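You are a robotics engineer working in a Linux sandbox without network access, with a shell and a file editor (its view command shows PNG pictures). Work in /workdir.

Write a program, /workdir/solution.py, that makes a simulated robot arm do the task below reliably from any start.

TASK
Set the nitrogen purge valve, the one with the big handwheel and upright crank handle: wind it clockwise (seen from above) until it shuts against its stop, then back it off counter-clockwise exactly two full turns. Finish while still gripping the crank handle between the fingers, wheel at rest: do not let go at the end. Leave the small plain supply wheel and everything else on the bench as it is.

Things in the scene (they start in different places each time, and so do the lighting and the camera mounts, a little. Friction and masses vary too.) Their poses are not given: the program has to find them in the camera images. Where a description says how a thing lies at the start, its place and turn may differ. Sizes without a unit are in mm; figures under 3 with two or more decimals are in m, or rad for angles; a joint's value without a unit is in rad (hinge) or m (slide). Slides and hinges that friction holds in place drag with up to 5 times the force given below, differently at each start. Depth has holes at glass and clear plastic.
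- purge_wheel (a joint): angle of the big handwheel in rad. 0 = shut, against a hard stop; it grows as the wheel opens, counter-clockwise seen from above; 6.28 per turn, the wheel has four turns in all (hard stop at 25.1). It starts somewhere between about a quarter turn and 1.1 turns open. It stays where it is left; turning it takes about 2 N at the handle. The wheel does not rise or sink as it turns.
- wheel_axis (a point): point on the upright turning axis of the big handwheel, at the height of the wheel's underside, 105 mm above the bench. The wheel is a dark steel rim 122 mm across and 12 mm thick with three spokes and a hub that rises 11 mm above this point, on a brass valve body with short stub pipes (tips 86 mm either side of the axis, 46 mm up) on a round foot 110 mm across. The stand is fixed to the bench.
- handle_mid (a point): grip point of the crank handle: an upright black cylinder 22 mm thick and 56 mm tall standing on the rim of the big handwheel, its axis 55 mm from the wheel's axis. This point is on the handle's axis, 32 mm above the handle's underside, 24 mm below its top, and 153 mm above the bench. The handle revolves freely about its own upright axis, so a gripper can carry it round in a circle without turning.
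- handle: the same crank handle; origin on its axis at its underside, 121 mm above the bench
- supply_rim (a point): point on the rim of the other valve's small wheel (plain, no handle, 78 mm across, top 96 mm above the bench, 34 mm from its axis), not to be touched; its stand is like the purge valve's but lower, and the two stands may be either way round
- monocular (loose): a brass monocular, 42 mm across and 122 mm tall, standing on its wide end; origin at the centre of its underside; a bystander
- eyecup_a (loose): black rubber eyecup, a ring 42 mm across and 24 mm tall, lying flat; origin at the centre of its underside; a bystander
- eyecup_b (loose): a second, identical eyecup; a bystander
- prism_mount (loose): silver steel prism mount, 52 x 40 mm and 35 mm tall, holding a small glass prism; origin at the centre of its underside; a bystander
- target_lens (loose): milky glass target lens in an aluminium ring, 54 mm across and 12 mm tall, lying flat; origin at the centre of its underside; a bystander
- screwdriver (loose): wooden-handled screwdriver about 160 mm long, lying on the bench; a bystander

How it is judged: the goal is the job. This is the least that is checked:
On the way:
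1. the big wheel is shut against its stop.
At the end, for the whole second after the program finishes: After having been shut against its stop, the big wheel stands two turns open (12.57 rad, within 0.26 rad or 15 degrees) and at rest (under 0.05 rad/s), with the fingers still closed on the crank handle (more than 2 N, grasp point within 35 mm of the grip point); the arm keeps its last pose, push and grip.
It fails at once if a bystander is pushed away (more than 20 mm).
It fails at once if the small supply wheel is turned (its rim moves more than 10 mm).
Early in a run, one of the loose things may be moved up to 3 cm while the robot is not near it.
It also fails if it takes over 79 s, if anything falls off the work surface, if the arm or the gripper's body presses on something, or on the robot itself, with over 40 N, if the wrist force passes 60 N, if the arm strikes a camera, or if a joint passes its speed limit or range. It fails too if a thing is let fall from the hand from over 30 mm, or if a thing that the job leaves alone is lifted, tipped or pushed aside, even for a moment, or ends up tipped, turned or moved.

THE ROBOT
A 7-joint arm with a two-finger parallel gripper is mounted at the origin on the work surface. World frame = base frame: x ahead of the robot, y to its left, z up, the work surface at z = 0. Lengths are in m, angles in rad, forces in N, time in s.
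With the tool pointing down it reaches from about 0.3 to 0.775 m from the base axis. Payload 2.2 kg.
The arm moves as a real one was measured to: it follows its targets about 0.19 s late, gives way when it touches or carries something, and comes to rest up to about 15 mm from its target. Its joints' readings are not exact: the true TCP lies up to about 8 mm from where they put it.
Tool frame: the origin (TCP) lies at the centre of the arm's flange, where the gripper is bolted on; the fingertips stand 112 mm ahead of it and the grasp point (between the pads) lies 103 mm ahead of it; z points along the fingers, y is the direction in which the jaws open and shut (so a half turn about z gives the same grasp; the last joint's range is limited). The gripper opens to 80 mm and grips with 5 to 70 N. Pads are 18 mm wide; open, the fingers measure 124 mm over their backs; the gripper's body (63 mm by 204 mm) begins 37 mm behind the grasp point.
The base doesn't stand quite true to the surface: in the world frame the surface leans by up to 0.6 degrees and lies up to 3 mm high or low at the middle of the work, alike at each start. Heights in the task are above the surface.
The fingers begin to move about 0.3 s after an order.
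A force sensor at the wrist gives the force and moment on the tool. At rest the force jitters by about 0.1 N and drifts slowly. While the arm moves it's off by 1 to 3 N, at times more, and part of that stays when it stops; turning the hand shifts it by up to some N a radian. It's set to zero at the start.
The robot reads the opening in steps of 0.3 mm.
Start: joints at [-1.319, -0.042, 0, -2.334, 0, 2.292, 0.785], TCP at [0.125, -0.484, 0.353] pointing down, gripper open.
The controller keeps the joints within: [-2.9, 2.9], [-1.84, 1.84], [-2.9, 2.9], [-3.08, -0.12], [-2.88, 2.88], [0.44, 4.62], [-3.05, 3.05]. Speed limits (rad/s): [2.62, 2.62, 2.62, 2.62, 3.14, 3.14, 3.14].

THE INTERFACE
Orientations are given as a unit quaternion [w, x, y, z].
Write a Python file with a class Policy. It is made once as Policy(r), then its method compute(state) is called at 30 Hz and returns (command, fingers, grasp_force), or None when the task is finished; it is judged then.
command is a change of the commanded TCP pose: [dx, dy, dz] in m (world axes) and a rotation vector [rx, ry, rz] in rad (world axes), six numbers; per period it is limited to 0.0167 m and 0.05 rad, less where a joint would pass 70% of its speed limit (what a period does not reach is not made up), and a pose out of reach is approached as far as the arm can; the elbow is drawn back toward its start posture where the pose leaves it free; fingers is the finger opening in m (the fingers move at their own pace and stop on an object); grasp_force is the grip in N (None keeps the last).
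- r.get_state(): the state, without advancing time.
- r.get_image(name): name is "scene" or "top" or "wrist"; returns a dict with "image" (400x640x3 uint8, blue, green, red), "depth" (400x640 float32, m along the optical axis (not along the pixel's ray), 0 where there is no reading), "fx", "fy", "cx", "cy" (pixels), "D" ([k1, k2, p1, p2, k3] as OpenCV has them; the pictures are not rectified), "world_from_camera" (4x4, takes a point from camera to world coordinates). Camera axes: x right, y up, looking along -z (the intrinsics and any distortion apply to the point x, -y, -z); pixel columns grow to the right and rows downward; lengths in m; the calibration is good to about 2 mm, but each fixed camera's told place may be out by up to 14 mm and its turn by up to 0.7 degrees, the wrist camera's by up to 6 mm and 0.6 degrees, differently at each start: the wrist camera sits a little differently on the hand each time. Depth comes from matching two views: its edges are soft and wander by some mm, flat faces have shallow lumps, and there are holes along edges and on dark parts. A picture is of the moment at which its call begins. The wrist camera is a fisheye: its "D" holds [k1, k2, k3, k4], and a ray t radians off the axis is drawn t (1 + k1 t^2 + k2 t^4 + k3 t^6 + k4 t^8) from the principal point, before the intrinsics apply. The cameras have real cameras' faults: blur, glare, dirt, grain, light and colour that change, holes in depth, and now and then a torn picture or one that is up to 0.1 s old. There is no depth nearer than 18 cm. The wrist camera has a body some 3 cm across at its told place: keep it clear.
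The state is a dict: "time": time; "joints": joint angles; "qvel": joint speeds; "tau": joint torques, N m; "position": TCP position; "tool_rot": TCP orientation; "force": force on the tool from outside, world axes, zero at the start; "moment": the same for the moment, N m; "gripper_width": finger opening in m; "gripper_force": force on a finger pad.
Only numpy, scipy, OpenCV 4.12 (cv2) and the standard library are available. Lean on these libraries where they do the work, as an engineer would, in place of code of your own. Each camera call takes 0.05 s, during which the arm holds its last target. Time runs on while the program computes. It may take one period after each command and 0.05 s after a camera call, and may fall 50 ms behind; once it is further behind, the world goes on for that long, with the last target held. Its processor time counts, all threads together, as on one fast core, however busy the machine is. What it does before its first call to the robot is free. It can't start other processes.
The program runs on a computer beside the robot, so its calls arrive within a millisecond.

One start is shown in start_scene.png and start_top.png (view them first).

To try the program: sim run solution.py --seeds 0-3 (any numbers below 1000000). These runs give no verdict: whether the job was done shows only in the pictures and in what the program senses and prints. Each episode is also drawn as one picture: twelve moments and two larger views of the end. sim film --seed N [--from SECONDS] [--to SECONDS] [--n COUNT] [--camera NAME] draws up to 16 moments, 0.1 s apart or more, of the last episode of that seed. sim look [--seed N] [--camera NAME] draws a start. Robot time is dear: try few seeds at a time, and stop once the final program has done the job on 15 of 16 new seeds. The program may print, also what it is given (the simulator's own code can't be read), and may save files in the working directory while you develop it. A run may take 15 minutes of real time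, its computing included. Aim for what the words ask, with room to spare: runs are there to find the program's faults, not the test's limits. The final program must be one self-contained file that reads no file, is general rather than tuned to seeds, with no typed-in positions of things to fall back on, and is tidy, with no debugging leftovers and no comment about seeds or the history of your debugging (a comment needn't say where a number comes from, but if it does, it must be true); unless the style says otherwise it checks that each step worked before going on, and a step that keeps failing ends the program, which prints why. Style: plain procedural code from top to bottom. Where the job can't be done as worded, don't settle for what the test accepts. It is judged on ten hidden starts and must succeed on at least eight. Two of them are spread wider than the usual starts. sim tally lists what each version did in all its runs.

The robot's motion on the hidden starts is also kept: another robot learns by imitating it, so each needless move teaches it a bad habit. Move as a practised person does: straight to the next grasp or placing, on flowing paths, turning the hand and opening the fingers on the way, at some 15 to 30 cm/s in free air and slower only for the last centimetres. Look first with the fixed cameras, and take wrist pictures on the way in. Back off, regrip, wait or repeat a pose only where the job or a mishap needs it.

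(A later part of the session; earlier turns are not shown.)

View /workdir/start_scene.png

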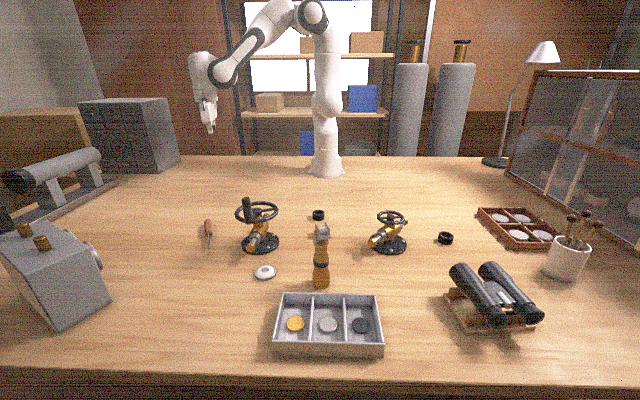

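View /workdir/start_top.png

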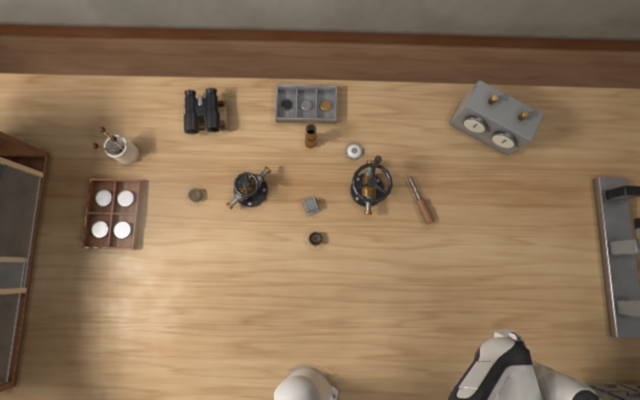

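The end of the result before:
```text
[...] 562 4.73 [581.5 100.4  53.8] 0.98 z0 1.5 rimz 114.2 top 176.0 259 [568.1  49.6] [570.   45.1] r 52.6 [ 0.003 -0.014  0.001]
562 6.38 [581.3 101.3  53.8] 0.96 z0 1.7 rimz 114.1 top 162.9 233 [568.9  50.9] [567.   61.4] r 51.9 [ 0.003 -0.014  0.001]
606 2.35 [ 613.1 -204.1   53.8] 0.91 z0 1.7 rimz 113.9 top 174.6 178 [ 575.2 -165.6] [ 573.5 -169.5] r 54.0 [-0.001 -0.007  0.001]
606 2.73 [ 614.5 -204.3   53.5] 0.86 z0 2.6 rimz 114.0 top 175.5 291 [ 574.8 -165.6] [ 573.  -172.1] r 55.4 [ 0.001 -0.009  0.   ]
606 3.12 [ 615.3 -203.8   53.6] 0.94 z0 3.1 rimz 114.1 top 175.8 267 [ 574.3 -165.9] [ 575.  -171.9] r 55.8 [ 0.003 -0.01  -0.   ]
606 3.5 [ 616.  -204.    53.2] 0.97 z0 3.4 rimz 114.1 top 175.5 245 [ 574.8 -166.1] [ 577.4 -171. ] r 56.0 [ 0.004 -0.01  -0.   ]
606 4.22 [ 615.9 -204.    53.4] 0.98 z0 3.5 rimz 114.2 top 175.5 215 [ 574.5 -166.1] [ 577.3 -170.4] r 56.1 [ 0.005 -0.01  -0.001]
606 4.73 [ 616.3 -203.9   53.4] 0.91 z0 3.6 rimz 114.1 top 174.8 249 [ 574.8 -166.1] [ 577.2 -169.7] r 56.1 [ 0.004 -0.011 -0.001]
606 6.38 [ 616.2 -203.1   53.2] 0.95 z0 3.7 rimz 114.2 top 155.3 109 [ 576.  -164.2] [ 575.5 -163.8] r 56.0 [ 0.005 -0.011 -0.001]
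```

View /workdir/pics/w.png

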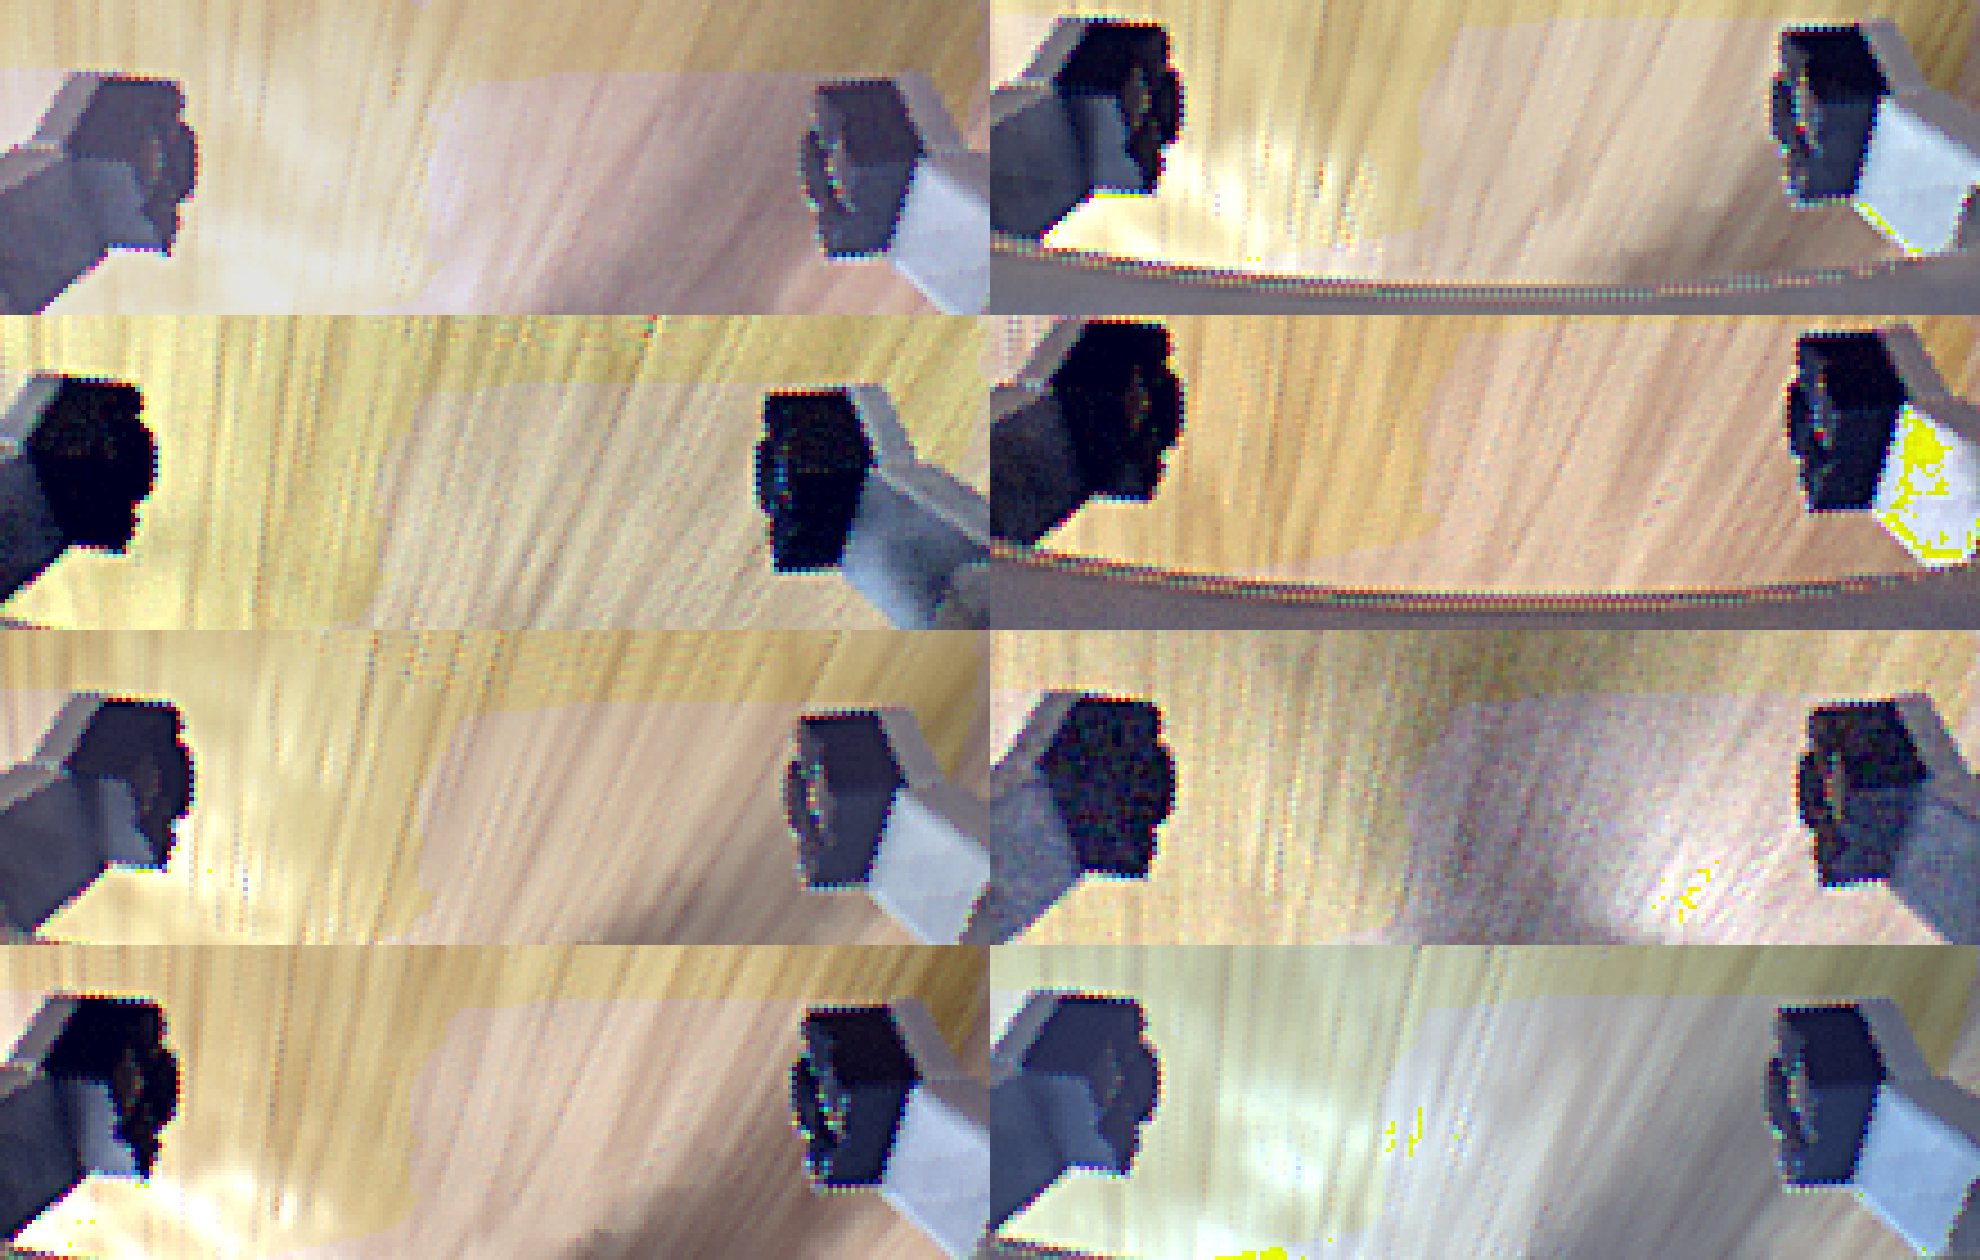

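```bash
cd /workdir; cat > v5.py <<'E'
import pickle,numpy as np,cv2,time
from scipy import ndimage,optimize
from scipy.spatial.transform import Rotation as R
np.set_printoptions(suppress=True,linewidth=200)
def proj(im,c):
    K=np.array([[im['fx'],0,im['cx']],[0,im['fy'],im['cy']],[0,0,1]])
    n=np.stack([c[...,0]/-c[...,2],c[...,1]/c[...,2]],-1)
    return cv2.fisheye.distortPoints(n.reshape(-1,1,2),K,np.array(im['D'],float)).reshape(n.shape)
def mount(im,st):
    Rt=R.from_quat(st['tool_rot'],scalar_first=True).as_matrix(); T=im['world_from_camera']
    Rc=Rt.T@T[:3,:3]; pc=Rt.T@(T[:3,3]-st['position'])
    w=st['gripper_width']/2
    pts=[];nor=[]
    for s in (-1,1):
        for y in (.003,.005,.007):
            pts+=[(.009,s*(w+y),.112),(-.009,s*(w+y),.094)]; nor+=[(0,-1),(0,1)]
        for x in (-.003,0,.003):
            pts.append((x,s*w,.107+x*.7)); nor.append((-s,0))
    pts=np.array(pts);nor=np.array(nor)
    g=cv2.GaussianBlur(im['image'][...,2].astype(np.float32),(0,0),1.0); g=np.log(g+20)
    def score(d):
        uv=proj(im,(pts-pc-d[:,None])@Rc)
        f=lambda q:ndimage.map_coordinates(g,[q[...,1],q[...,0]],order=1)
        return (f(uv+1.5*nor)-f(uv-1.5*nor)).mean(1)
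    d=np.zeros(3)
    for st_,n in ((.001,7),(.00025,4)):
        G=d+st_*np.mgrid[-n:n+1,-n:n+1,-n:n+1].reshape(3,-1).T
        sc=score(G); d=G[sc.argmax()]
    return d,sc.max(),proj(im,(pts-pc-d)@Rc)
rows=[];D=[]
for s in range(8):
    dd=pickle.load(open(f'data/s{s}.pkl','rb'))
    for im in dd['wrist']:
        t=time.time(); d,sc,uv=mount(im,dd['st']); print(s,(d*1e3).round(1),sc.round(2),round(time.time()-t,3)); D.append(d)
    a=im['image'].astype(float); a=np.clip(a/np.percentile(a[250:320,200:420],90)*220,0,255).astype(np.uint8)
    a=cv2.resize(a[245:315,200:420],None,fx=4.5,fy=4.5,interpolation=cv2.INTER_NEAREST)
    for p in uv: cv2.circle(a,tuple(((p+.5-[200,245])*4.5).astype(int).tolist()),3,(0,255,0),-1)
    rows.append(a)
print(np.mean(D,0)*1e3)
cv2.imwrite('pics/w.png',np.hstack([np.vstack(rows[:4]),np.vstack(rows[4:])]))
E
python3 v5.py
```

View /workdir/pics/w.png

```text
0 [ 7.2 -2.  -1.2] 0.39 0.011
0 [ 7.2 -2.  -1.2] 0.4 0.009
1 [ 4.8  4.5 -1. ] 0.69 0.009
1 [ 4.8  4.5 -1. ] 0.68 0.008
2 [ 4.8 -3.3  4.8] 0.54 0.008
2 [ 4.8 -3.3  4.8] 0.54 0.007
3 [ 5.  -0.2  1.5] 0.73 0.008
3 [ 5.  -0.2  1.5] 0.72 0.007
4 [ 5.   0.  -5.5] 0.82 0.008
4 [ 5.   0.  -5.5] 0.81 0.007
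5 [ 1.8 -1.  -4.2] 0.72 0.007
5 [ 1.8 -1.  -4.5] 0.72 0.007
6 [ 5.8 -1.2  3.3] 0.76 0.007
6 [ 6.2 -1.5  2.8] 0.75 0.008
7 [ 5.8  1.8 -0.2] 0.55 0.008
7 [ 5.8  1.8 -0.2] 0.55 0.007
[ 5.03125  -0.203125 -0.390625]
```

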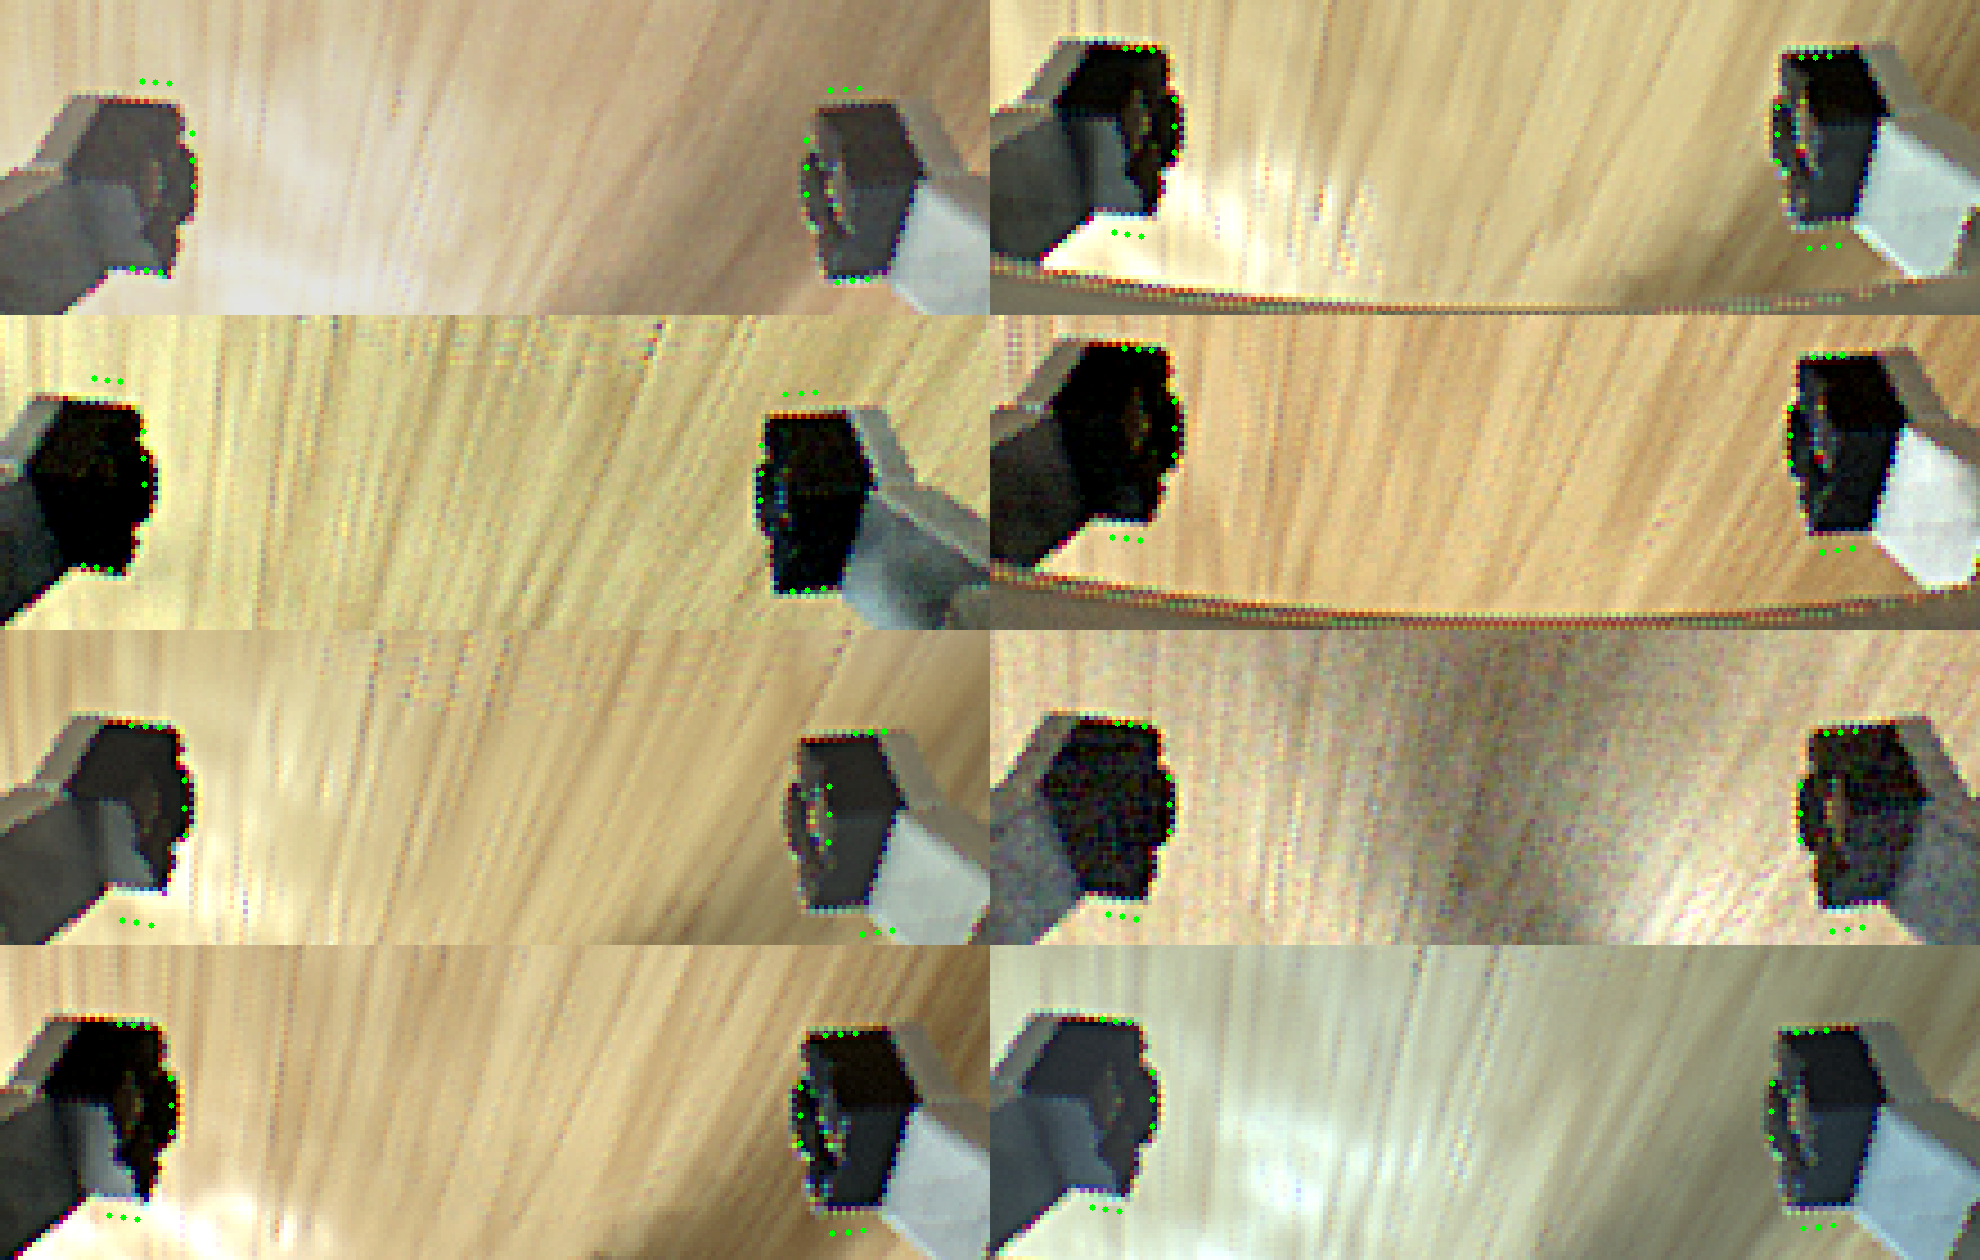

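```bash
cd /workdir; sed -i 's/(.009,s\*(w+y),.112),(-.009,s\*(w+y),.094)/(.008,s*(w+y),.111),(-.008,s*(w+y),.095)/; s/for y in (.003,.005,.007)/for y in (.004,.006,.008)/; s/(x,s\*w,.107+x\*.7)/(x-.003,s*w,.106+x*.7)/; s/for x in (-.003,0,.003)/for x in (-.002,0,.002)/' v5.py; python3 v5.py
```

View /workdir/pics/w.png

```text
0 [ 7.8 -2.   0. ] 0.67 0.01
0 [ 7.8 -2.   0. ] 0.67 0.007
1 [ 7.   4.8 -0.8] 1.08 0.008
1 [ 7.   4.8 -0.8] 1.08 0.007
2 [ 8.  -0.5 -1. ] 0.81 0.007
2 [ 8.  -0.5 -1. ] 0.81 0.006
3 [ 4.  -0.2  0.2] 0.98 0.007
3 [ 4.  -0.2  0.2] 0.98 0.007
4 [ 4.2  0.2 -6.8] 1.04 0.007
4 [ 3.8  0.2 -6.2] 1.04 0.006
5 [ 0.  -1.  -4.2] 1.12 0.007
5 [ 0.  -1.  -4.5] 1.13 0.007
6 [ 4.5 -1.5  2.5] 1.14 0.007
6 [ 4.5 -1.5  2.5] 1.14 0.006
7 [ 4.5  1.5 -0.8] 0.84 0.007
7 [ 4.5  1.5 -0.8] 0.84 0.006
[ 4.96875   0.15625  -1.328125]
```

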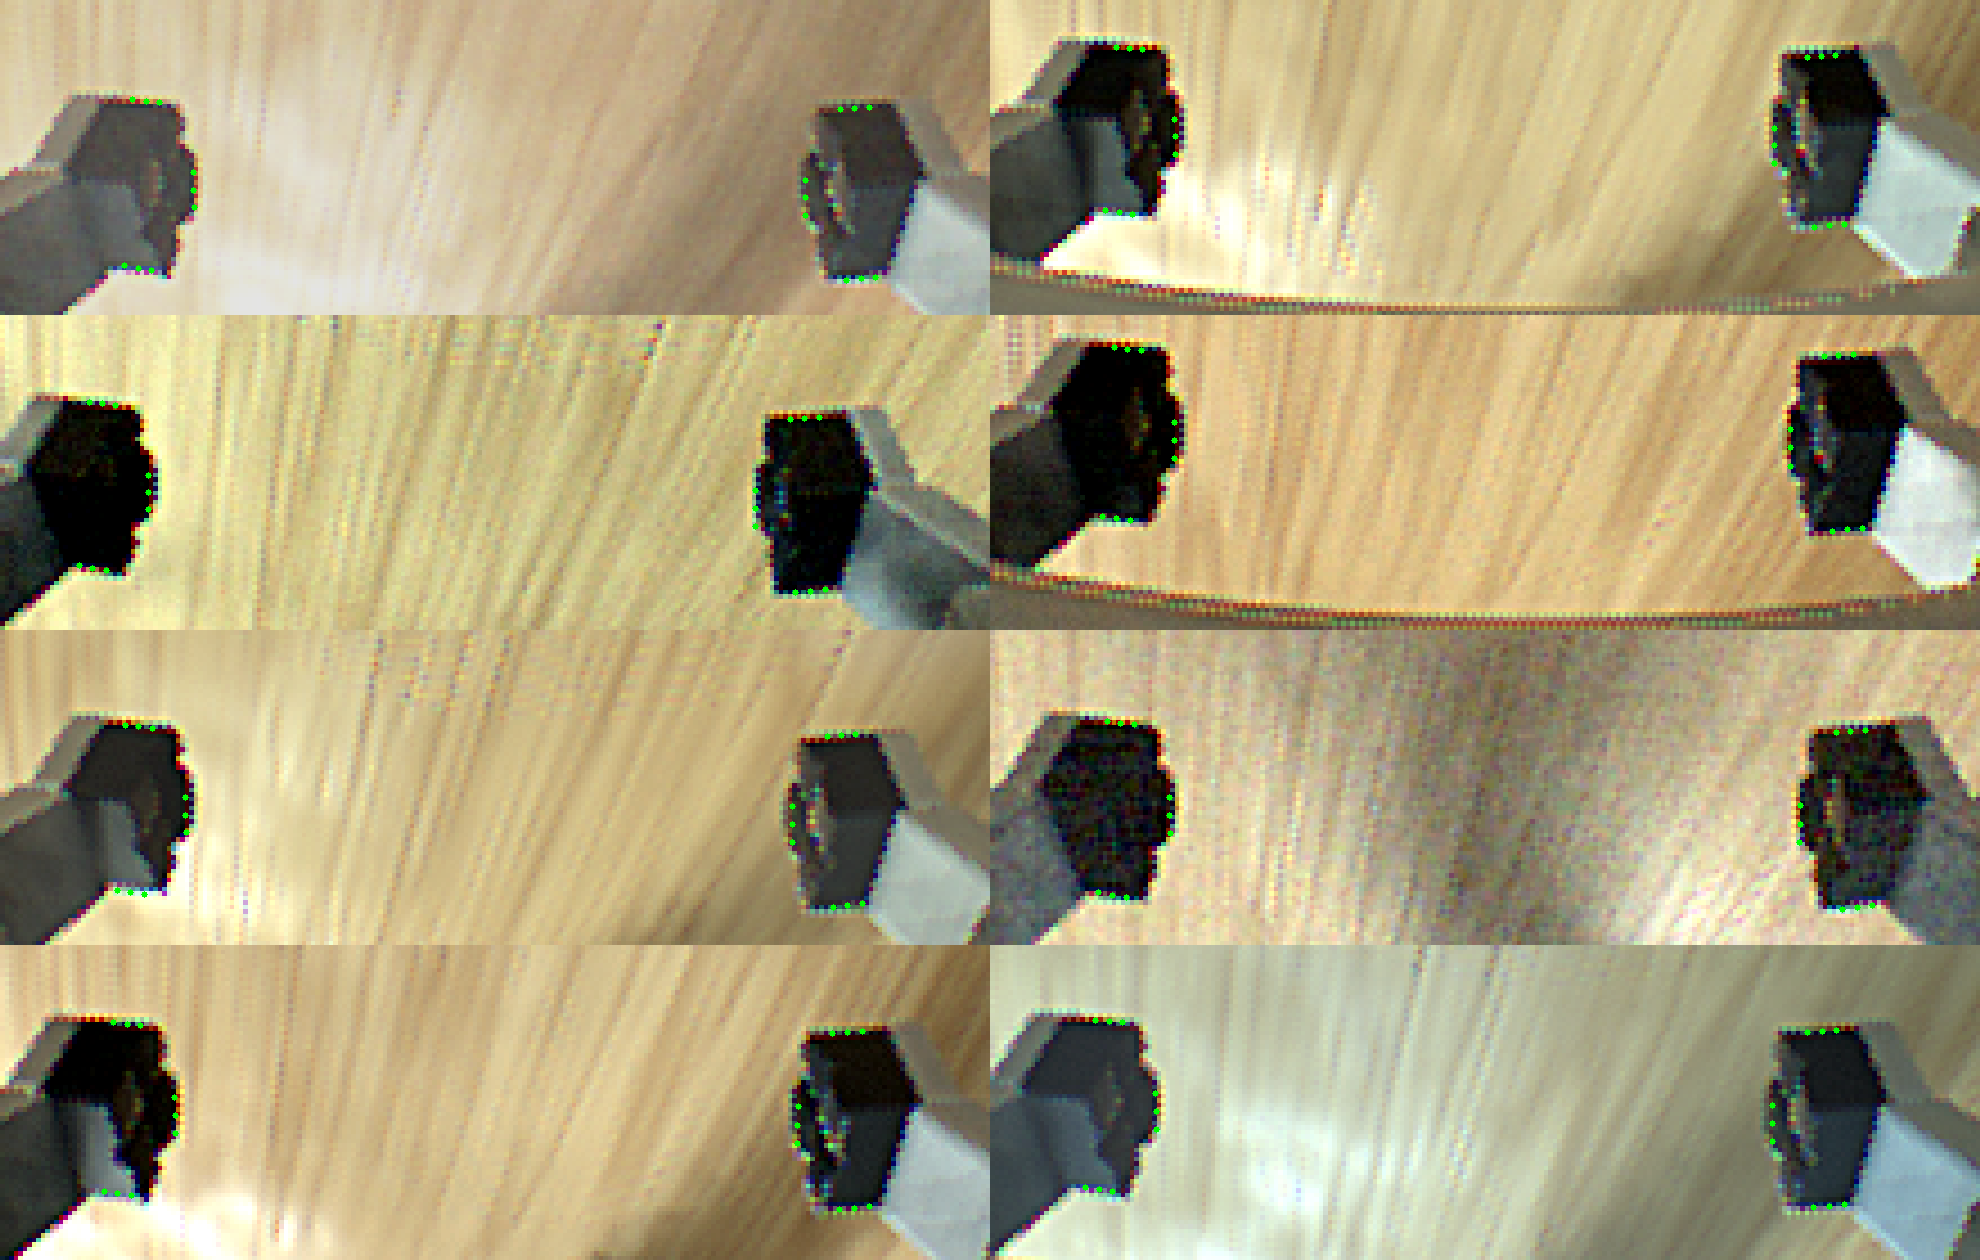

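```bash
cd /workdir; cat > solution.py <<'E'
"""Shut the purge valve against its stop, then open it exactly two turns, keeping hold of the crank.

The job reads from top to bottom in set_valve(). Functions that move the arm are generators which
yield one command per control period. Arm positions are those of the grasp point, between the pads.
"""
from types import SimpleNamespace

import cv2
import numpy as np
from scipy import ndimage, optimize
from scipy.spatial.transform import Rotation

# The valve (m; heights are above the bench)
CRANK_RADIUS = 0.055
RIM_RADIUS = 0.054          # centre line of the rim's tube
RIM_TUBE_RADIUS = 0.006
RIM_HEIGHT = 0.111
HANDLE_RADIUS = 0.011
GRIP_HEIGHT = 0.156
FULL_TRAVEL = 8 * np.pi
BACK_OFF = 4 * np.pi

# The robot
PERIOD = 1 / 30
LAG = 0.19
MAX_STEP = 0.016
MAX_TURN_STEP = 0.045
GRASP_OFFSET = np.array([0.0, 0.0, 0.103])
LAST_JOINT_COMFORT = 2.3
WIDE_OPEN = 0.08
READY_OPEN = 0.055
GRIP_FORCE = 50.0

# The motion
LOOK_HEIGHT = 0.305         # keeps the handle beyond the wrist camera's least depth range
TRAVEL_SPEED = 0.28
SHUT_RATE = 1.3             # rad/s; moderate, as the stop may come at any moment
OPEN_RATE = 2.7             # rad/s
STOP_FORCE = 7.0            # N over the wheel's running drag
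FORCE_LIMIT = 40.0
ATTEMPTS = 3
TIME_LIMIT = 76.0

# The search grid over the bench
CELL = 0.004
REACH = 0.85


class StepFailed(Exception):
    """A step did not work; the message says why."""


# ---------------------------------------------------------------- seeing

def intrinsics(picture):
    matrix = np.array([[picture["fx"], 0, picture["cx"]], [0, picture["fy"], picture["cy"]], [0, 0, 1]])
    return matrix, np.array(picture["D"], float)


def bench_points(picture, low, high):
    """Depth points inside the xy box, with z as height over the bench, and the bench's plane."""
    rows, cols = np.nonzero(picture["depth"])
    depth = picture["depth"][rows, cols]
    matrix, distortion = intrinsics(picture)
    undistort = cv2.fisheye.undistortPoints if len(distortion) == 4 else cv2.undistortPoints
    if len(depth) < 2000:
        raise StepFailed("the picture has next to no depth")
    rays = undistort(np.c_[cols, rows].astype(np.float32)[:, None], matrix, distortion)[:, 0]
    pose = picture["world_from_camera"]
    points = (np.c_[rays[:, 0], -rays[:, 1], -np.ones(len(rays))] * depth[:, None]) @ pose[:3, :3].T + pose[:3, 3]
    points = points[np.all((points[:, :2] > low) & (points[:, :2] < high), axis=1)]

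    bench = points[np.abs(points[:, 2]) < 0.04][::20]
    if len(bench) < 50:
        raise StepFailed("the bench is not in the picture")
    terms = np.c_[bench[:, :2], np.ones(len(bench))]
    plane = np.array([0.0, 0.0, np.median(bench[:, 2])])
    for tolerance in (0.025, 0.012, 0.006, 0.004):
        flat = np.abs(terms @ plane - bench[:, 2]) < tolerance
        plane = np.linalg.lstsq(terms[flat], bench[flat, 2], rcond=None)[0]
    points[:, 2] -= points[:, :2] @ plane[:2] + plane[2]
    return points, plane


def wheel_scores(points, low, high):
    """Score each grid cell (1 at best) as the centre of a free-standing ring like the big wheel."""
    empty = np.ones(np.ceil((high - low) / CELL).astype(int) + 1, np.uint8)
    level = points[np.abs(points[:, 2] - RIM_HEIGHT) < 0.023]
    empty[tuple(np.rint((level[:, :2] - low) / CELL).astype(int).T)] = 0
    filled = np.exp(-np.minimum(cv2.distanceTransform(empty, cv2.DIST_L2, 3) * CELL / 0.008, 5) ** 2)
    radius = np.hypot(*np.mgrid[-25:26, -25:26]) * CELL
    rim = np.abs(radius - RIM_RADIUS) < 0.003
    around = (radius > 0.078) & (radius < 0.095)
    kernel = rim / rim.sum() - 2 * around / around.sum()
    return cv2.filter2D(filled, -1, kernel.astype(np.float32), borderType=cv2.BORDER_CONSTANT)


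def best_cell(scores, low):
    return low + CELL * np.array(np.unravel_index(scores.argmax(), scores.shape))


def handle_points(points, centre, top):
    """xy of the points that stand over the wheel's rim, up to the height top."""
    off_rim = np.abs(np.linalg.norm(points[:, :2] - centre, axis=1) - CRANK_RADIUS)
    return points[(off_rim < 0.03) & (points[:, 2] > 0.136) & (points[:, 2] < top), :2]


def survey(robot):
    """Rough xy of the wheel's axis and of the handle, from the two fixed cameras."""
    low, high = np.array([0.1, -REACH]), np.array([REACH, REACH])
    clouds = [bench_points(robot.get_image(name), low, high)[0] for name in ("top", "scene")]
    scores = [wheel_scores(cloud, low, high) for cloud in clouds]
    cells = low + CELL * np.moveaxis(np.indices(scores[0].shape), 0, -1)

    # The cameras may disagree by some centimetres, so each votes for a neighbourhood.
    votes = np.mean([ndimage.maximum_filter(score, 11) for score in scores], axis=0)
    votes[np.linalg.norm(cells, axis=2) > REACH] = 0
    if votes.max() < 0.45:
        raise StepFailed("the fixed cameras show no big handwheel")
    nearby = np.linalg.norm(cells - best_cell(votes, low), axis=2) < 0.045
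    centres = [best_cell(score * nearby, low) for score in scores]

    spokes = np.vstack([handle_points(cloud, centre, 0.19) - centre for cloud, centre in zip(clouds, centres)])
    if len(spokes) < 5:
        raise StepFailed("the fixed cameras show no handle on the wheel")
    centre = np.mean(centres, axis=0)
    return centre, centre + CRANK_RADIUS * unit(np.median(spokes, axis=0))


def wrist_mount_error(robot):
    """How far the wrist camera sits from its told place (tool axes), from the open pads' dark outline."""
    state = robot.get_state()
    picture = robot.get_image("wrist")
    tool = tool_rotation(state)
    camera_axes = tool.T @ picture["world_from_camera"][:3, :3]
    camera_place = tool.T @ (picture["world_from_camera"][:3, 3] - state["position"])

    half = state["gripper_width"] / 2
    outline, outward = [], []
    for side in (-1, 1):
        for y in (0.004, 0.006, 0.008):
            outline += [(0.008, side * (half + y), 0.111), (-0.008, side * (half + y), 0.095)]
            outward += [(0, -1), (0, 1)]
        for x, z in ((-0.005, 0.1046), (-0.003, 0.106), (-0.001, 0.1074)):
            outline.append((x, side * (half - 0.0015), z))
            outward.append((-side, 0))
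    outline, outward = np.array(outline), 1.5 * np.array(outward)
    light = np.log(cv2.GaussianBlur(picture["image"][..., 2].astype(np.float32), (0, 0), 1.0) + 20)

    error = np.zeros(3)
    for step, count in ((0.001, 8), (0.00025, 4)):
        trials = error + step * (np.indices([2 * count + 1] * 3).reshape(3, -1).T - count)
        seen = (outline - camera_place - trials[:, None]) @ camera_axes
        rays = np.stack([-seen[..., 0], seen[..., 1]], axis=-1) / seen[..., 2:]
        pixels = cv2.fisheye.distortPoints(rays.reshape(-1, 1, 2), *intrinsics(picture)).reshape(rays.shape)
        outside, inside = (ndimage.map_coordinates(light, (pixels + shift).T[::-1], order=1)
                           for shift in (outward, -outward))
        contrast = (outside - inside).mean(axis=0)
        error = trials[contrast.argmax()]
    if contrast.max() < 0.2:
        raise StepFailed("the wrist camera does not show the finger pads")
    return error


def wrist_fix(arm, rough_centre):
    """The wheel's axis (xy) and the grip point (xyz) from one wrist picture."""
    picture = dict(arm.robot.get_image("wrist"))
    pose = picture["world_from_camera"] = picture["world_from_camera"].copy()
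    pose[:3, 3] += tool_rotation(arm.state) @ arm.mount_error
    low, high = rough_centre - 0.16, rough_centre + 0.16
    points, plane = bench_points(picture, low, high)

    scores = wheel_scores(points, low, high)
    if scores.max() < 0.55:
        raise StepFailed("the wrist camera does not show the wheel")
    centre = best_cell(scores, low)

    def off_tube(axis, cloud):
        radial = np.linalg.norm(cloud[:, :2] - axis, axis=1) - RIM_RADIUS
        return np.hypot(radial, cloud[:, 2] - RIM_HEIGHT) - RIM_TUBE_RADIUS

    rim = points[off_tube(centre, points) < 0.005]
    centre = optimize.least_squares(off_tube, centre, args=(rim,), loss="soft_l1", f_scale=0.001).x

    wall = handle_points(points, centre, 0.168)
    if len(wall) < 40:
        raise StepFailed("the wrist camera does not show the handle")
    near_side = np.median(wall, axis=0)
    handle = optimize.least_squares(lambda axis: np.linalg.norm(wall - axis, axis=1) - HANDLE_RADIUS,
                                    near_side + 0.008 * unit(near_side - pose[:2, 3]),
                                    loss="soft_l1", f_scale=0.001).x
    if abs(np.linalg.norm(handle - centre) - CRANK_RADIUS) > 0.006:
        raise StepFailed("what the wrist camera shows of the handle does not fit the wheel")

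    # Heights were taken from the bench, which leans a little in the world frame.
    return centre, np.r_[handle, GRIP_HEIGHT + handle @ plane[:2] + plane[2]]


def keep_looking(look, robot):
    """Repeat a look that one bad picture can spoil."""
    for _ in range(4):
        try:
            return look(robot)
        except StepFailed:
            pass
    return look(robot)


# ---------------------------------------------------------------- moving

def unit(vector):
    return vector / max(np.linalg.norm(vector), 1e-9)


def radial(angle):
    return np.array([np.cos(angle), np.sin(angle)])


def tangent(angle):
    return np.array([-np.sin(angle), np.cos(angle)])


def ease(share):
    share = np.clip(share, 0, 1)
    return share * share * (3 - 2 * share)


def cruise(time, duration, ramp):
    """Share of a move done at a time: speed up smoothly over ramp, hold the speed, slow down over ramp."""
    def run_up(t):
        u = np.clip(t / ramp, 0, 1)
        return ramp * (u ** 3 - u ** 4 / 2) + max(t - ramp, 0)
    time = min(time, duration)
    return (run_up(time) - run_up(time - duration + ramp)) / (duration - ramp)


def tool_rotation(state):
    return Rotation.from_quat(state["tool_rot"], scalar_first=True).as_matrix()


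def grasp_point(state):
    return state["position"] + tool_rotation(state) @ GRASP_OFFSET


def load(arm):
    return arm.state["force"] - arm.force_zero


def command(arm, target, yaw=None):
    """Send the commanded grasp point (and the hand's turn since the start) one period toward a target."""
    step = target - arm.target
    step *= min(1, MAX_STEP / max(np.linalg.norm(step), 1e-9))
    turn = 0.0 if yaw is None else np.clip(yaw - arm.yaw, -MAX_TURN_STEP, MAX_TURN_STEP)
    arm.target = arm.target + step
    arm.yaw += turn
    yield np.r_[step, 0, 0, turn], arm.fingers, GRIP_FORCE


def fly_in(arm, centre, handle):
    """Sweep to above the handle, taking wrist pictures on the way in, until two of them agree."""
    start, start_yaw, began = arm.target, arm.yaw, arm.state["time"]
    goal = np.r_[handle, LOOK_HEIGHT]
    swing = np.arctan2(centre[1], centre[0]) - arm.state["joints"][0]
    turn = max(0.0, arm.state["joints"][6] + swing - LAST_JOINT_COMFORT)
    ramp = 0.7
    duration = ramp + max(np.linalg.norm(goal - start) / TRAVEL_SPEED, ramp)

    def path(time):
        share = cruise(time - began, duration, ramp)
        point = start + share * (goal - start)
        point[2] = start[2] + ease(share / 0.8) * (goal[2] - start[2])
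        return point, start_yaw + share * turn

    fixes, next_look, why = [], began, "the hand did not arrive above the wheel"
    while arm.state["time"] < began + duration + 3:
        here = grasp_point(arm.state)
        if arm.state["time"] >= next_look and np.linalg.norm(here - goal) < 0.13 and here[2] > goal[2] - 0.02:
            next_look = arm.state["time"] + 0.19
            try:
                fixes.append(wrist_fix(arm, centre))
                why = "the wrist pictures disagree about the handle"
                if any(np.linalg.norm(fixes[-1][1] - earlier[1]) < 0.003 for earlier in fixes[:-1]):
                    return (*fixes[-1], path)
            except StepFailed as failure:
                why = str(failure)
        yield from command(arm, *path(arm.state["time"] + PERIOD))
    raise StepFailed(why)


def come_down(arm, grip, path):
    """Bend the rest of the sweep into a descent that ends with the pads on either side of the handle."""
    began = arm.state["time"]
    shift = grip - path(np.inf)[0]
    duration = 1.3
    arm.fingers = READY_OPEN
    trim = np.zeros(3)
    planned = []
    while arm.state["time"] < began + duration + 2:
        time = arm.state["time"] - began
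        point, yaw = path(began + time + PERIOD)
        point = point + shift * np.r_[[ease((time + PERIOD) / 0.7)] * 2, ease((time + PERIOD) / duration)]
        planned.append(point)
        here = grasp_point(arm.state)
        if time < 0.7:
            arm.force_zero = arm.state["force"]
        else:
            # The arm settles short of its target: trim out what the lag does not explain.
            miss = planned[max(len(planned) - 2 - round(LAG / PERIOD), 0)] - here
            trim = np.clip(trim + 3.0 * PERIOD * miss * [1, 1, time > duration], -0.02, 0.02)
        if np.linalg.norm(load(arm)) > 10:
            raise StepFailed("the hand touched something on the way down")
        if time > duration and np.linalg.norm((here - grip)[:2]) < 0.0015 and abs(here[2] - grip[2]) < 0.004:
            return
        yield from command(arm, point + trim, yaw)
    if np.linalg.norm(grasp_point(arm.state) - grip) > 0.004:
        raise StepFailed("the hand did not settle at the handle")


def holding(state):
    return abs(state["gripper_width"] - 2 * HANDLE_RADIUS) < 0.004 and state["gripper_force"] > GRIP_FORCE / 4


def close_on_handle(arm):
    arm.fingers = 0.0
    began = arm.state["time"]
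    while not (holding(arm.state) and arm.state["gripper_force"] > 0.7 * GRIP_FORCE):
        if arm.state["time"] < began + 0.3:
            arm.force_zero = arm.force_zero + 0.3 * load(arm)
        if arm.state["time"] > began + 2.5:
            raise StepFailed("the fingers did not close on the handle")
        yield from command(arm, arm.target)


def start_crank(arm, centre, grip):
    """The circle the hand is to run on, laid through the point where it now holds the handle."""
    angle = np.arctan2(*(grip[:2] - centre)[::-1])
    here = grasp_point(arm.state)
    return SimpleNamespace(centre=here[:2] - CRANK_RADIUS * radial(angle), angle=angle, rate=0.0,
                           give=arm.target - here, swell=0.0)


def turn_crank(arm, crank, lead_angle, lead):
    """One period of cranking toward lead_angle, yielding to the forces that do not turn the wheel."""
    force = load(arm)
    outward = radial(crank.angle)
    push = force[:2] @ outward
    crank.give += 0.001 * PERIOD * np.r_[push * outward, force[2]]
    crank.swell += 0.001 * PERIOD * push
    point = crank.centre + (CRANK_RADIUS + crank.swell) * radial(lead_angle) + lead * tangent(lead_angle)
    yield from command(arm, np.r_[point, arm.grip_z] + crank.give)

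    here = grasp_point(arm.state)[:2] - crank.centre
    turned = np.arctan2(here @ tangent(crank.angle), here @ radial(crank.angle))
    crank.angle += turned
    crank.rate += 0.5 * (turned / PERIOD - crank.rate)
    if not holding(arm.state):
        raise StepFailed("the handle slipped from the fingers")
    if np.linalg.norm(load(arm)) > FORCE_LIMIT:
        raise StepFailed("the crank takes too much force")


def shut(arm, crank):
    start = aim = crank.angle
    t0 = arm.state["time"]
    while True:
        t = arm.state["time"] - t0
        aim -= SHUT_RATE * ease(t / 0.4) * PERIOD
        yield from turn_crank(arm, crank, aim, 0)
        if load(arm)[:2] @ tangent(crank.angle) > 18 or crank.angle - aim > 0.8 or t > 8:
            break
    crank.aim = aim
    return crank.angle


def back_off(arm, crank, stop):
    start = crank.aim
    goal = stop + BACK_OFF
    t0 = arm.state["time"]
    duration = 0.7 + (goal - start) / OPEN_RATE
    while arm.state["time"] < t0 + duration + 1.5:
        yield from turn_crank(arm, crank, start + (goal - start) * cruise(arm.state["time"] - t0, duration, 0.7), 0)
    print(np.degrees(crank.angle - goal))


def set_valve(arm):
    centre, handle = keep_looking(survey, arm.robot)
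    arm.mount_error = keep_looking(wrist_mount_error, arm.robot)
    yield from command(arm, arm.target)
    centre, grip, path = yield from fly_in(arm, centre, handle)
    yield from come_down(arm, grip, path)
    yield from close_on_handle(arm)
    arm.grip_z = grasp_point(arm.state)[2]
    crank = start_crank(arm, centre, grip)
    stop = yield from shut(arm, crank)
    yield from back_off(arm, crank, stop)


class Policy:
    def __init__(self, robot):
        state = robot.get_state()
        self.arm = SimpleNamespace(robot=robot, state=state, target=grasp_point(state), yaw=0.0,
                                   fingers=WIDE_OPEN, force_zero=np.zeros(3), mount_error=np.zeros(3))
        self.job = set_valve(self.arm)

    def compute(self, state):
        self.arm.state = state
        try:
            return next(self.job, None)
        except StepFailed as failure:
            print("Stopped:", failure)
            return None
E
cat > devtail.py <<'E'

import pickle, time as _t
LOG=dict(steps=[],ev=[],ims={},fix=[]); PH=['']
np.set_printoptions(suppress=True,linewidth=200)
def _wrapg(name):
    f=globals()[name]
    def g(arm,*a):
        PH[0]=name; LOG['ev'].append((name,arm.state['time']))
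        for x in a:
            if hasattr(x,'swell'): LOG['crank']=x
        if name=='come_down': LOG['grip']=a[0]
        try: return (yield from f(arm,*a))
        except StepFailed as e: print('FAIL',name,arm.state['time'],e); raise
    globals()[name]=g
for _n in ('fly_in','come_down','close_on_handle','shut','back_off','let_go','settle'):
    if _n in globals(): _wrapg(_n)
_wf=wrist_fix
def wrist_fix(arm,c):
    t=_t.process_time()
    try: o=_wf(arm,c)
    except StepFailed as e: print('  fix',round(arm.state['time'],2),e); raise
    print('  fix',round(arm.state['time'],2),(o[0]*1e3).round(1),(o[1]*1e3).round(1),'r',round(1e3*np.linalg.norm(o[0]-o[1][:2]),1),'rough',((c-o[0])*1e3).round(),'cpu',round(_t.process_time()-t,3)); LOG['fix'].append(o)
    return o
_P=Policy
class Policy(_P):
    def compute(s,st):
        o=super().compute(st); a=s.arm; c=LOG.get('crank')
        LOG['steps'].append(dict(st,ph=PH[0],target=a.target.copy(),load=load(a),g=grasp_point(st),ang=c.angle if c else 0,give=c.give.copy() if c else np.zeros(3),swell=c.swell if c else 0))
        if o is None:
            LOG['ims']['end']=a.robot.get_image('wrist'); LOG['mount']=a.mount_error
            if c: LOG['crank']=vars(c)
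            tag='%d_%d'%tuple(np.round(LOG['fix'][-1][0]*100)) if LOG['fix'] else 'none%d'%(_t.time()*1000%1e5)
            print('tag',tag,'mount',(a.mount_error*1e3).round(1),[(n,round(t,2)) for n,t in LOG['ev']])
            pickle.dump(LOG,open(f'/workdir/data/r_{tag}.pkl','wb'))
        return o
E
cat > an.py <<'E'
import pickle,sys,numpy as np
from scipy.spatial.transform import Rotation as R
np.set_printoptions(suppress=True,linewidth=220)
L=pickle.load(open(f'data/r_{sys.argv[1]}.pkl','rb')); n=int(sys.argv[2]); t0=float(sys.argv[3]); t1=float(sys.argv[4])
for s in [s for s in L['steps'] if t0<=s['time']<=t1][::n]:
    a=s['ang']; er=np.array([np.cos(a),np.sin(a),0]); et=np.array([-er[1],er[0],0]); B=np.array([er,et,[0,0,1]])
    tz=R.from_quat(s['tool_rot'],scalar_first=True).as_matrix()[:2,2]
    if s['ph'] in('shut','back_off','settle'):
        print(f"{s['time']:.2f} {s['ph'][:4]} ang {np.degrees(a):7.1f} r {np.linalg.norm(s['g'][:2]-L['crank']['centre'])*1e3:.1f} z {s['g'][2]*1e3:.1f} lead",(B@(s['target']-s['g'])*1e3).round(1),'F',(B@s['load']).round(1),'give',(s['give']*1e3).round(1),round(s['swell']*1e3,1),'tilt',np.degrees(tz).round(1),round(s['gripper_width']*1e3,1),round(s['gripper_force']))
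    else: print(f"{s['time']:.2f} {s['ph'][:4]}",((s['g']-L['grip'])*1e3).round(1),((s['target']-L['grip'])*1e3).round(1),s['load'].round(1),'tilt',np.degrees(tz).round(1),round(s['gripper_width']*1e3,1),round(s['gripper_force']))
E
cat solution.py devtail.py > dev.py; sim run dev.py --seeds 0-1
```

```text
seed 0: ran (19.77 s)
  peaks (forces smoothed over 0.04 s; joint_speed as a share of its limit): {'wrist_N': 24.11, 'joint_speed': 0.22}
  printed:
      fix 2.88 [496.6  99.8] [550.9  94.7 159.5] r 54.6 rough [-7. 10.] cpu 0.026
      fix 3.1 [497.  100.4] [552.1  95.8 160. ] r 55.2 rough [-7. 10.] cpu 0.026
    -9.877460358333126
    tag 50_10 mount [ 4.8 -2.   3. ] [('fly_in', 0.18), ('come_down', 3.1), ('close_on_handle', 4.55), ('shut', 5.25), ('back_off', 11.25)]
seed 1: ran (15.13 s)
  peaks (forces smoothed over 0.04 s; joint_speed as a share of its limit): {'wrist_N': 16.34, 'joint_speed': 0.21}
  printed:
      fix 2.28 [ 509.7 -107. ] [466.  -72.5 156.2] r 55.7 rough [-8. 15.] cpu 0.025
      fix 2.5 [ 510.8 -108.1] [466.4 -73.3 157. ] r 56.4 rough [-9. 16.] cpu 0.028
    -17.43286038864566
    tag 51_-11 mount [4.8 4.2 1.5] [('fly_in', 0.18), ('come_down', 2.5), ('close_on_handle', 3.98), ('shut', 4.68), ('back_off', 6.68)]
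seed 0 drawn, picture: /workdir/pics/film_14_0.png
seed 1 drawn, picture: /workdir/pics/film_14_1.png
2 run
```

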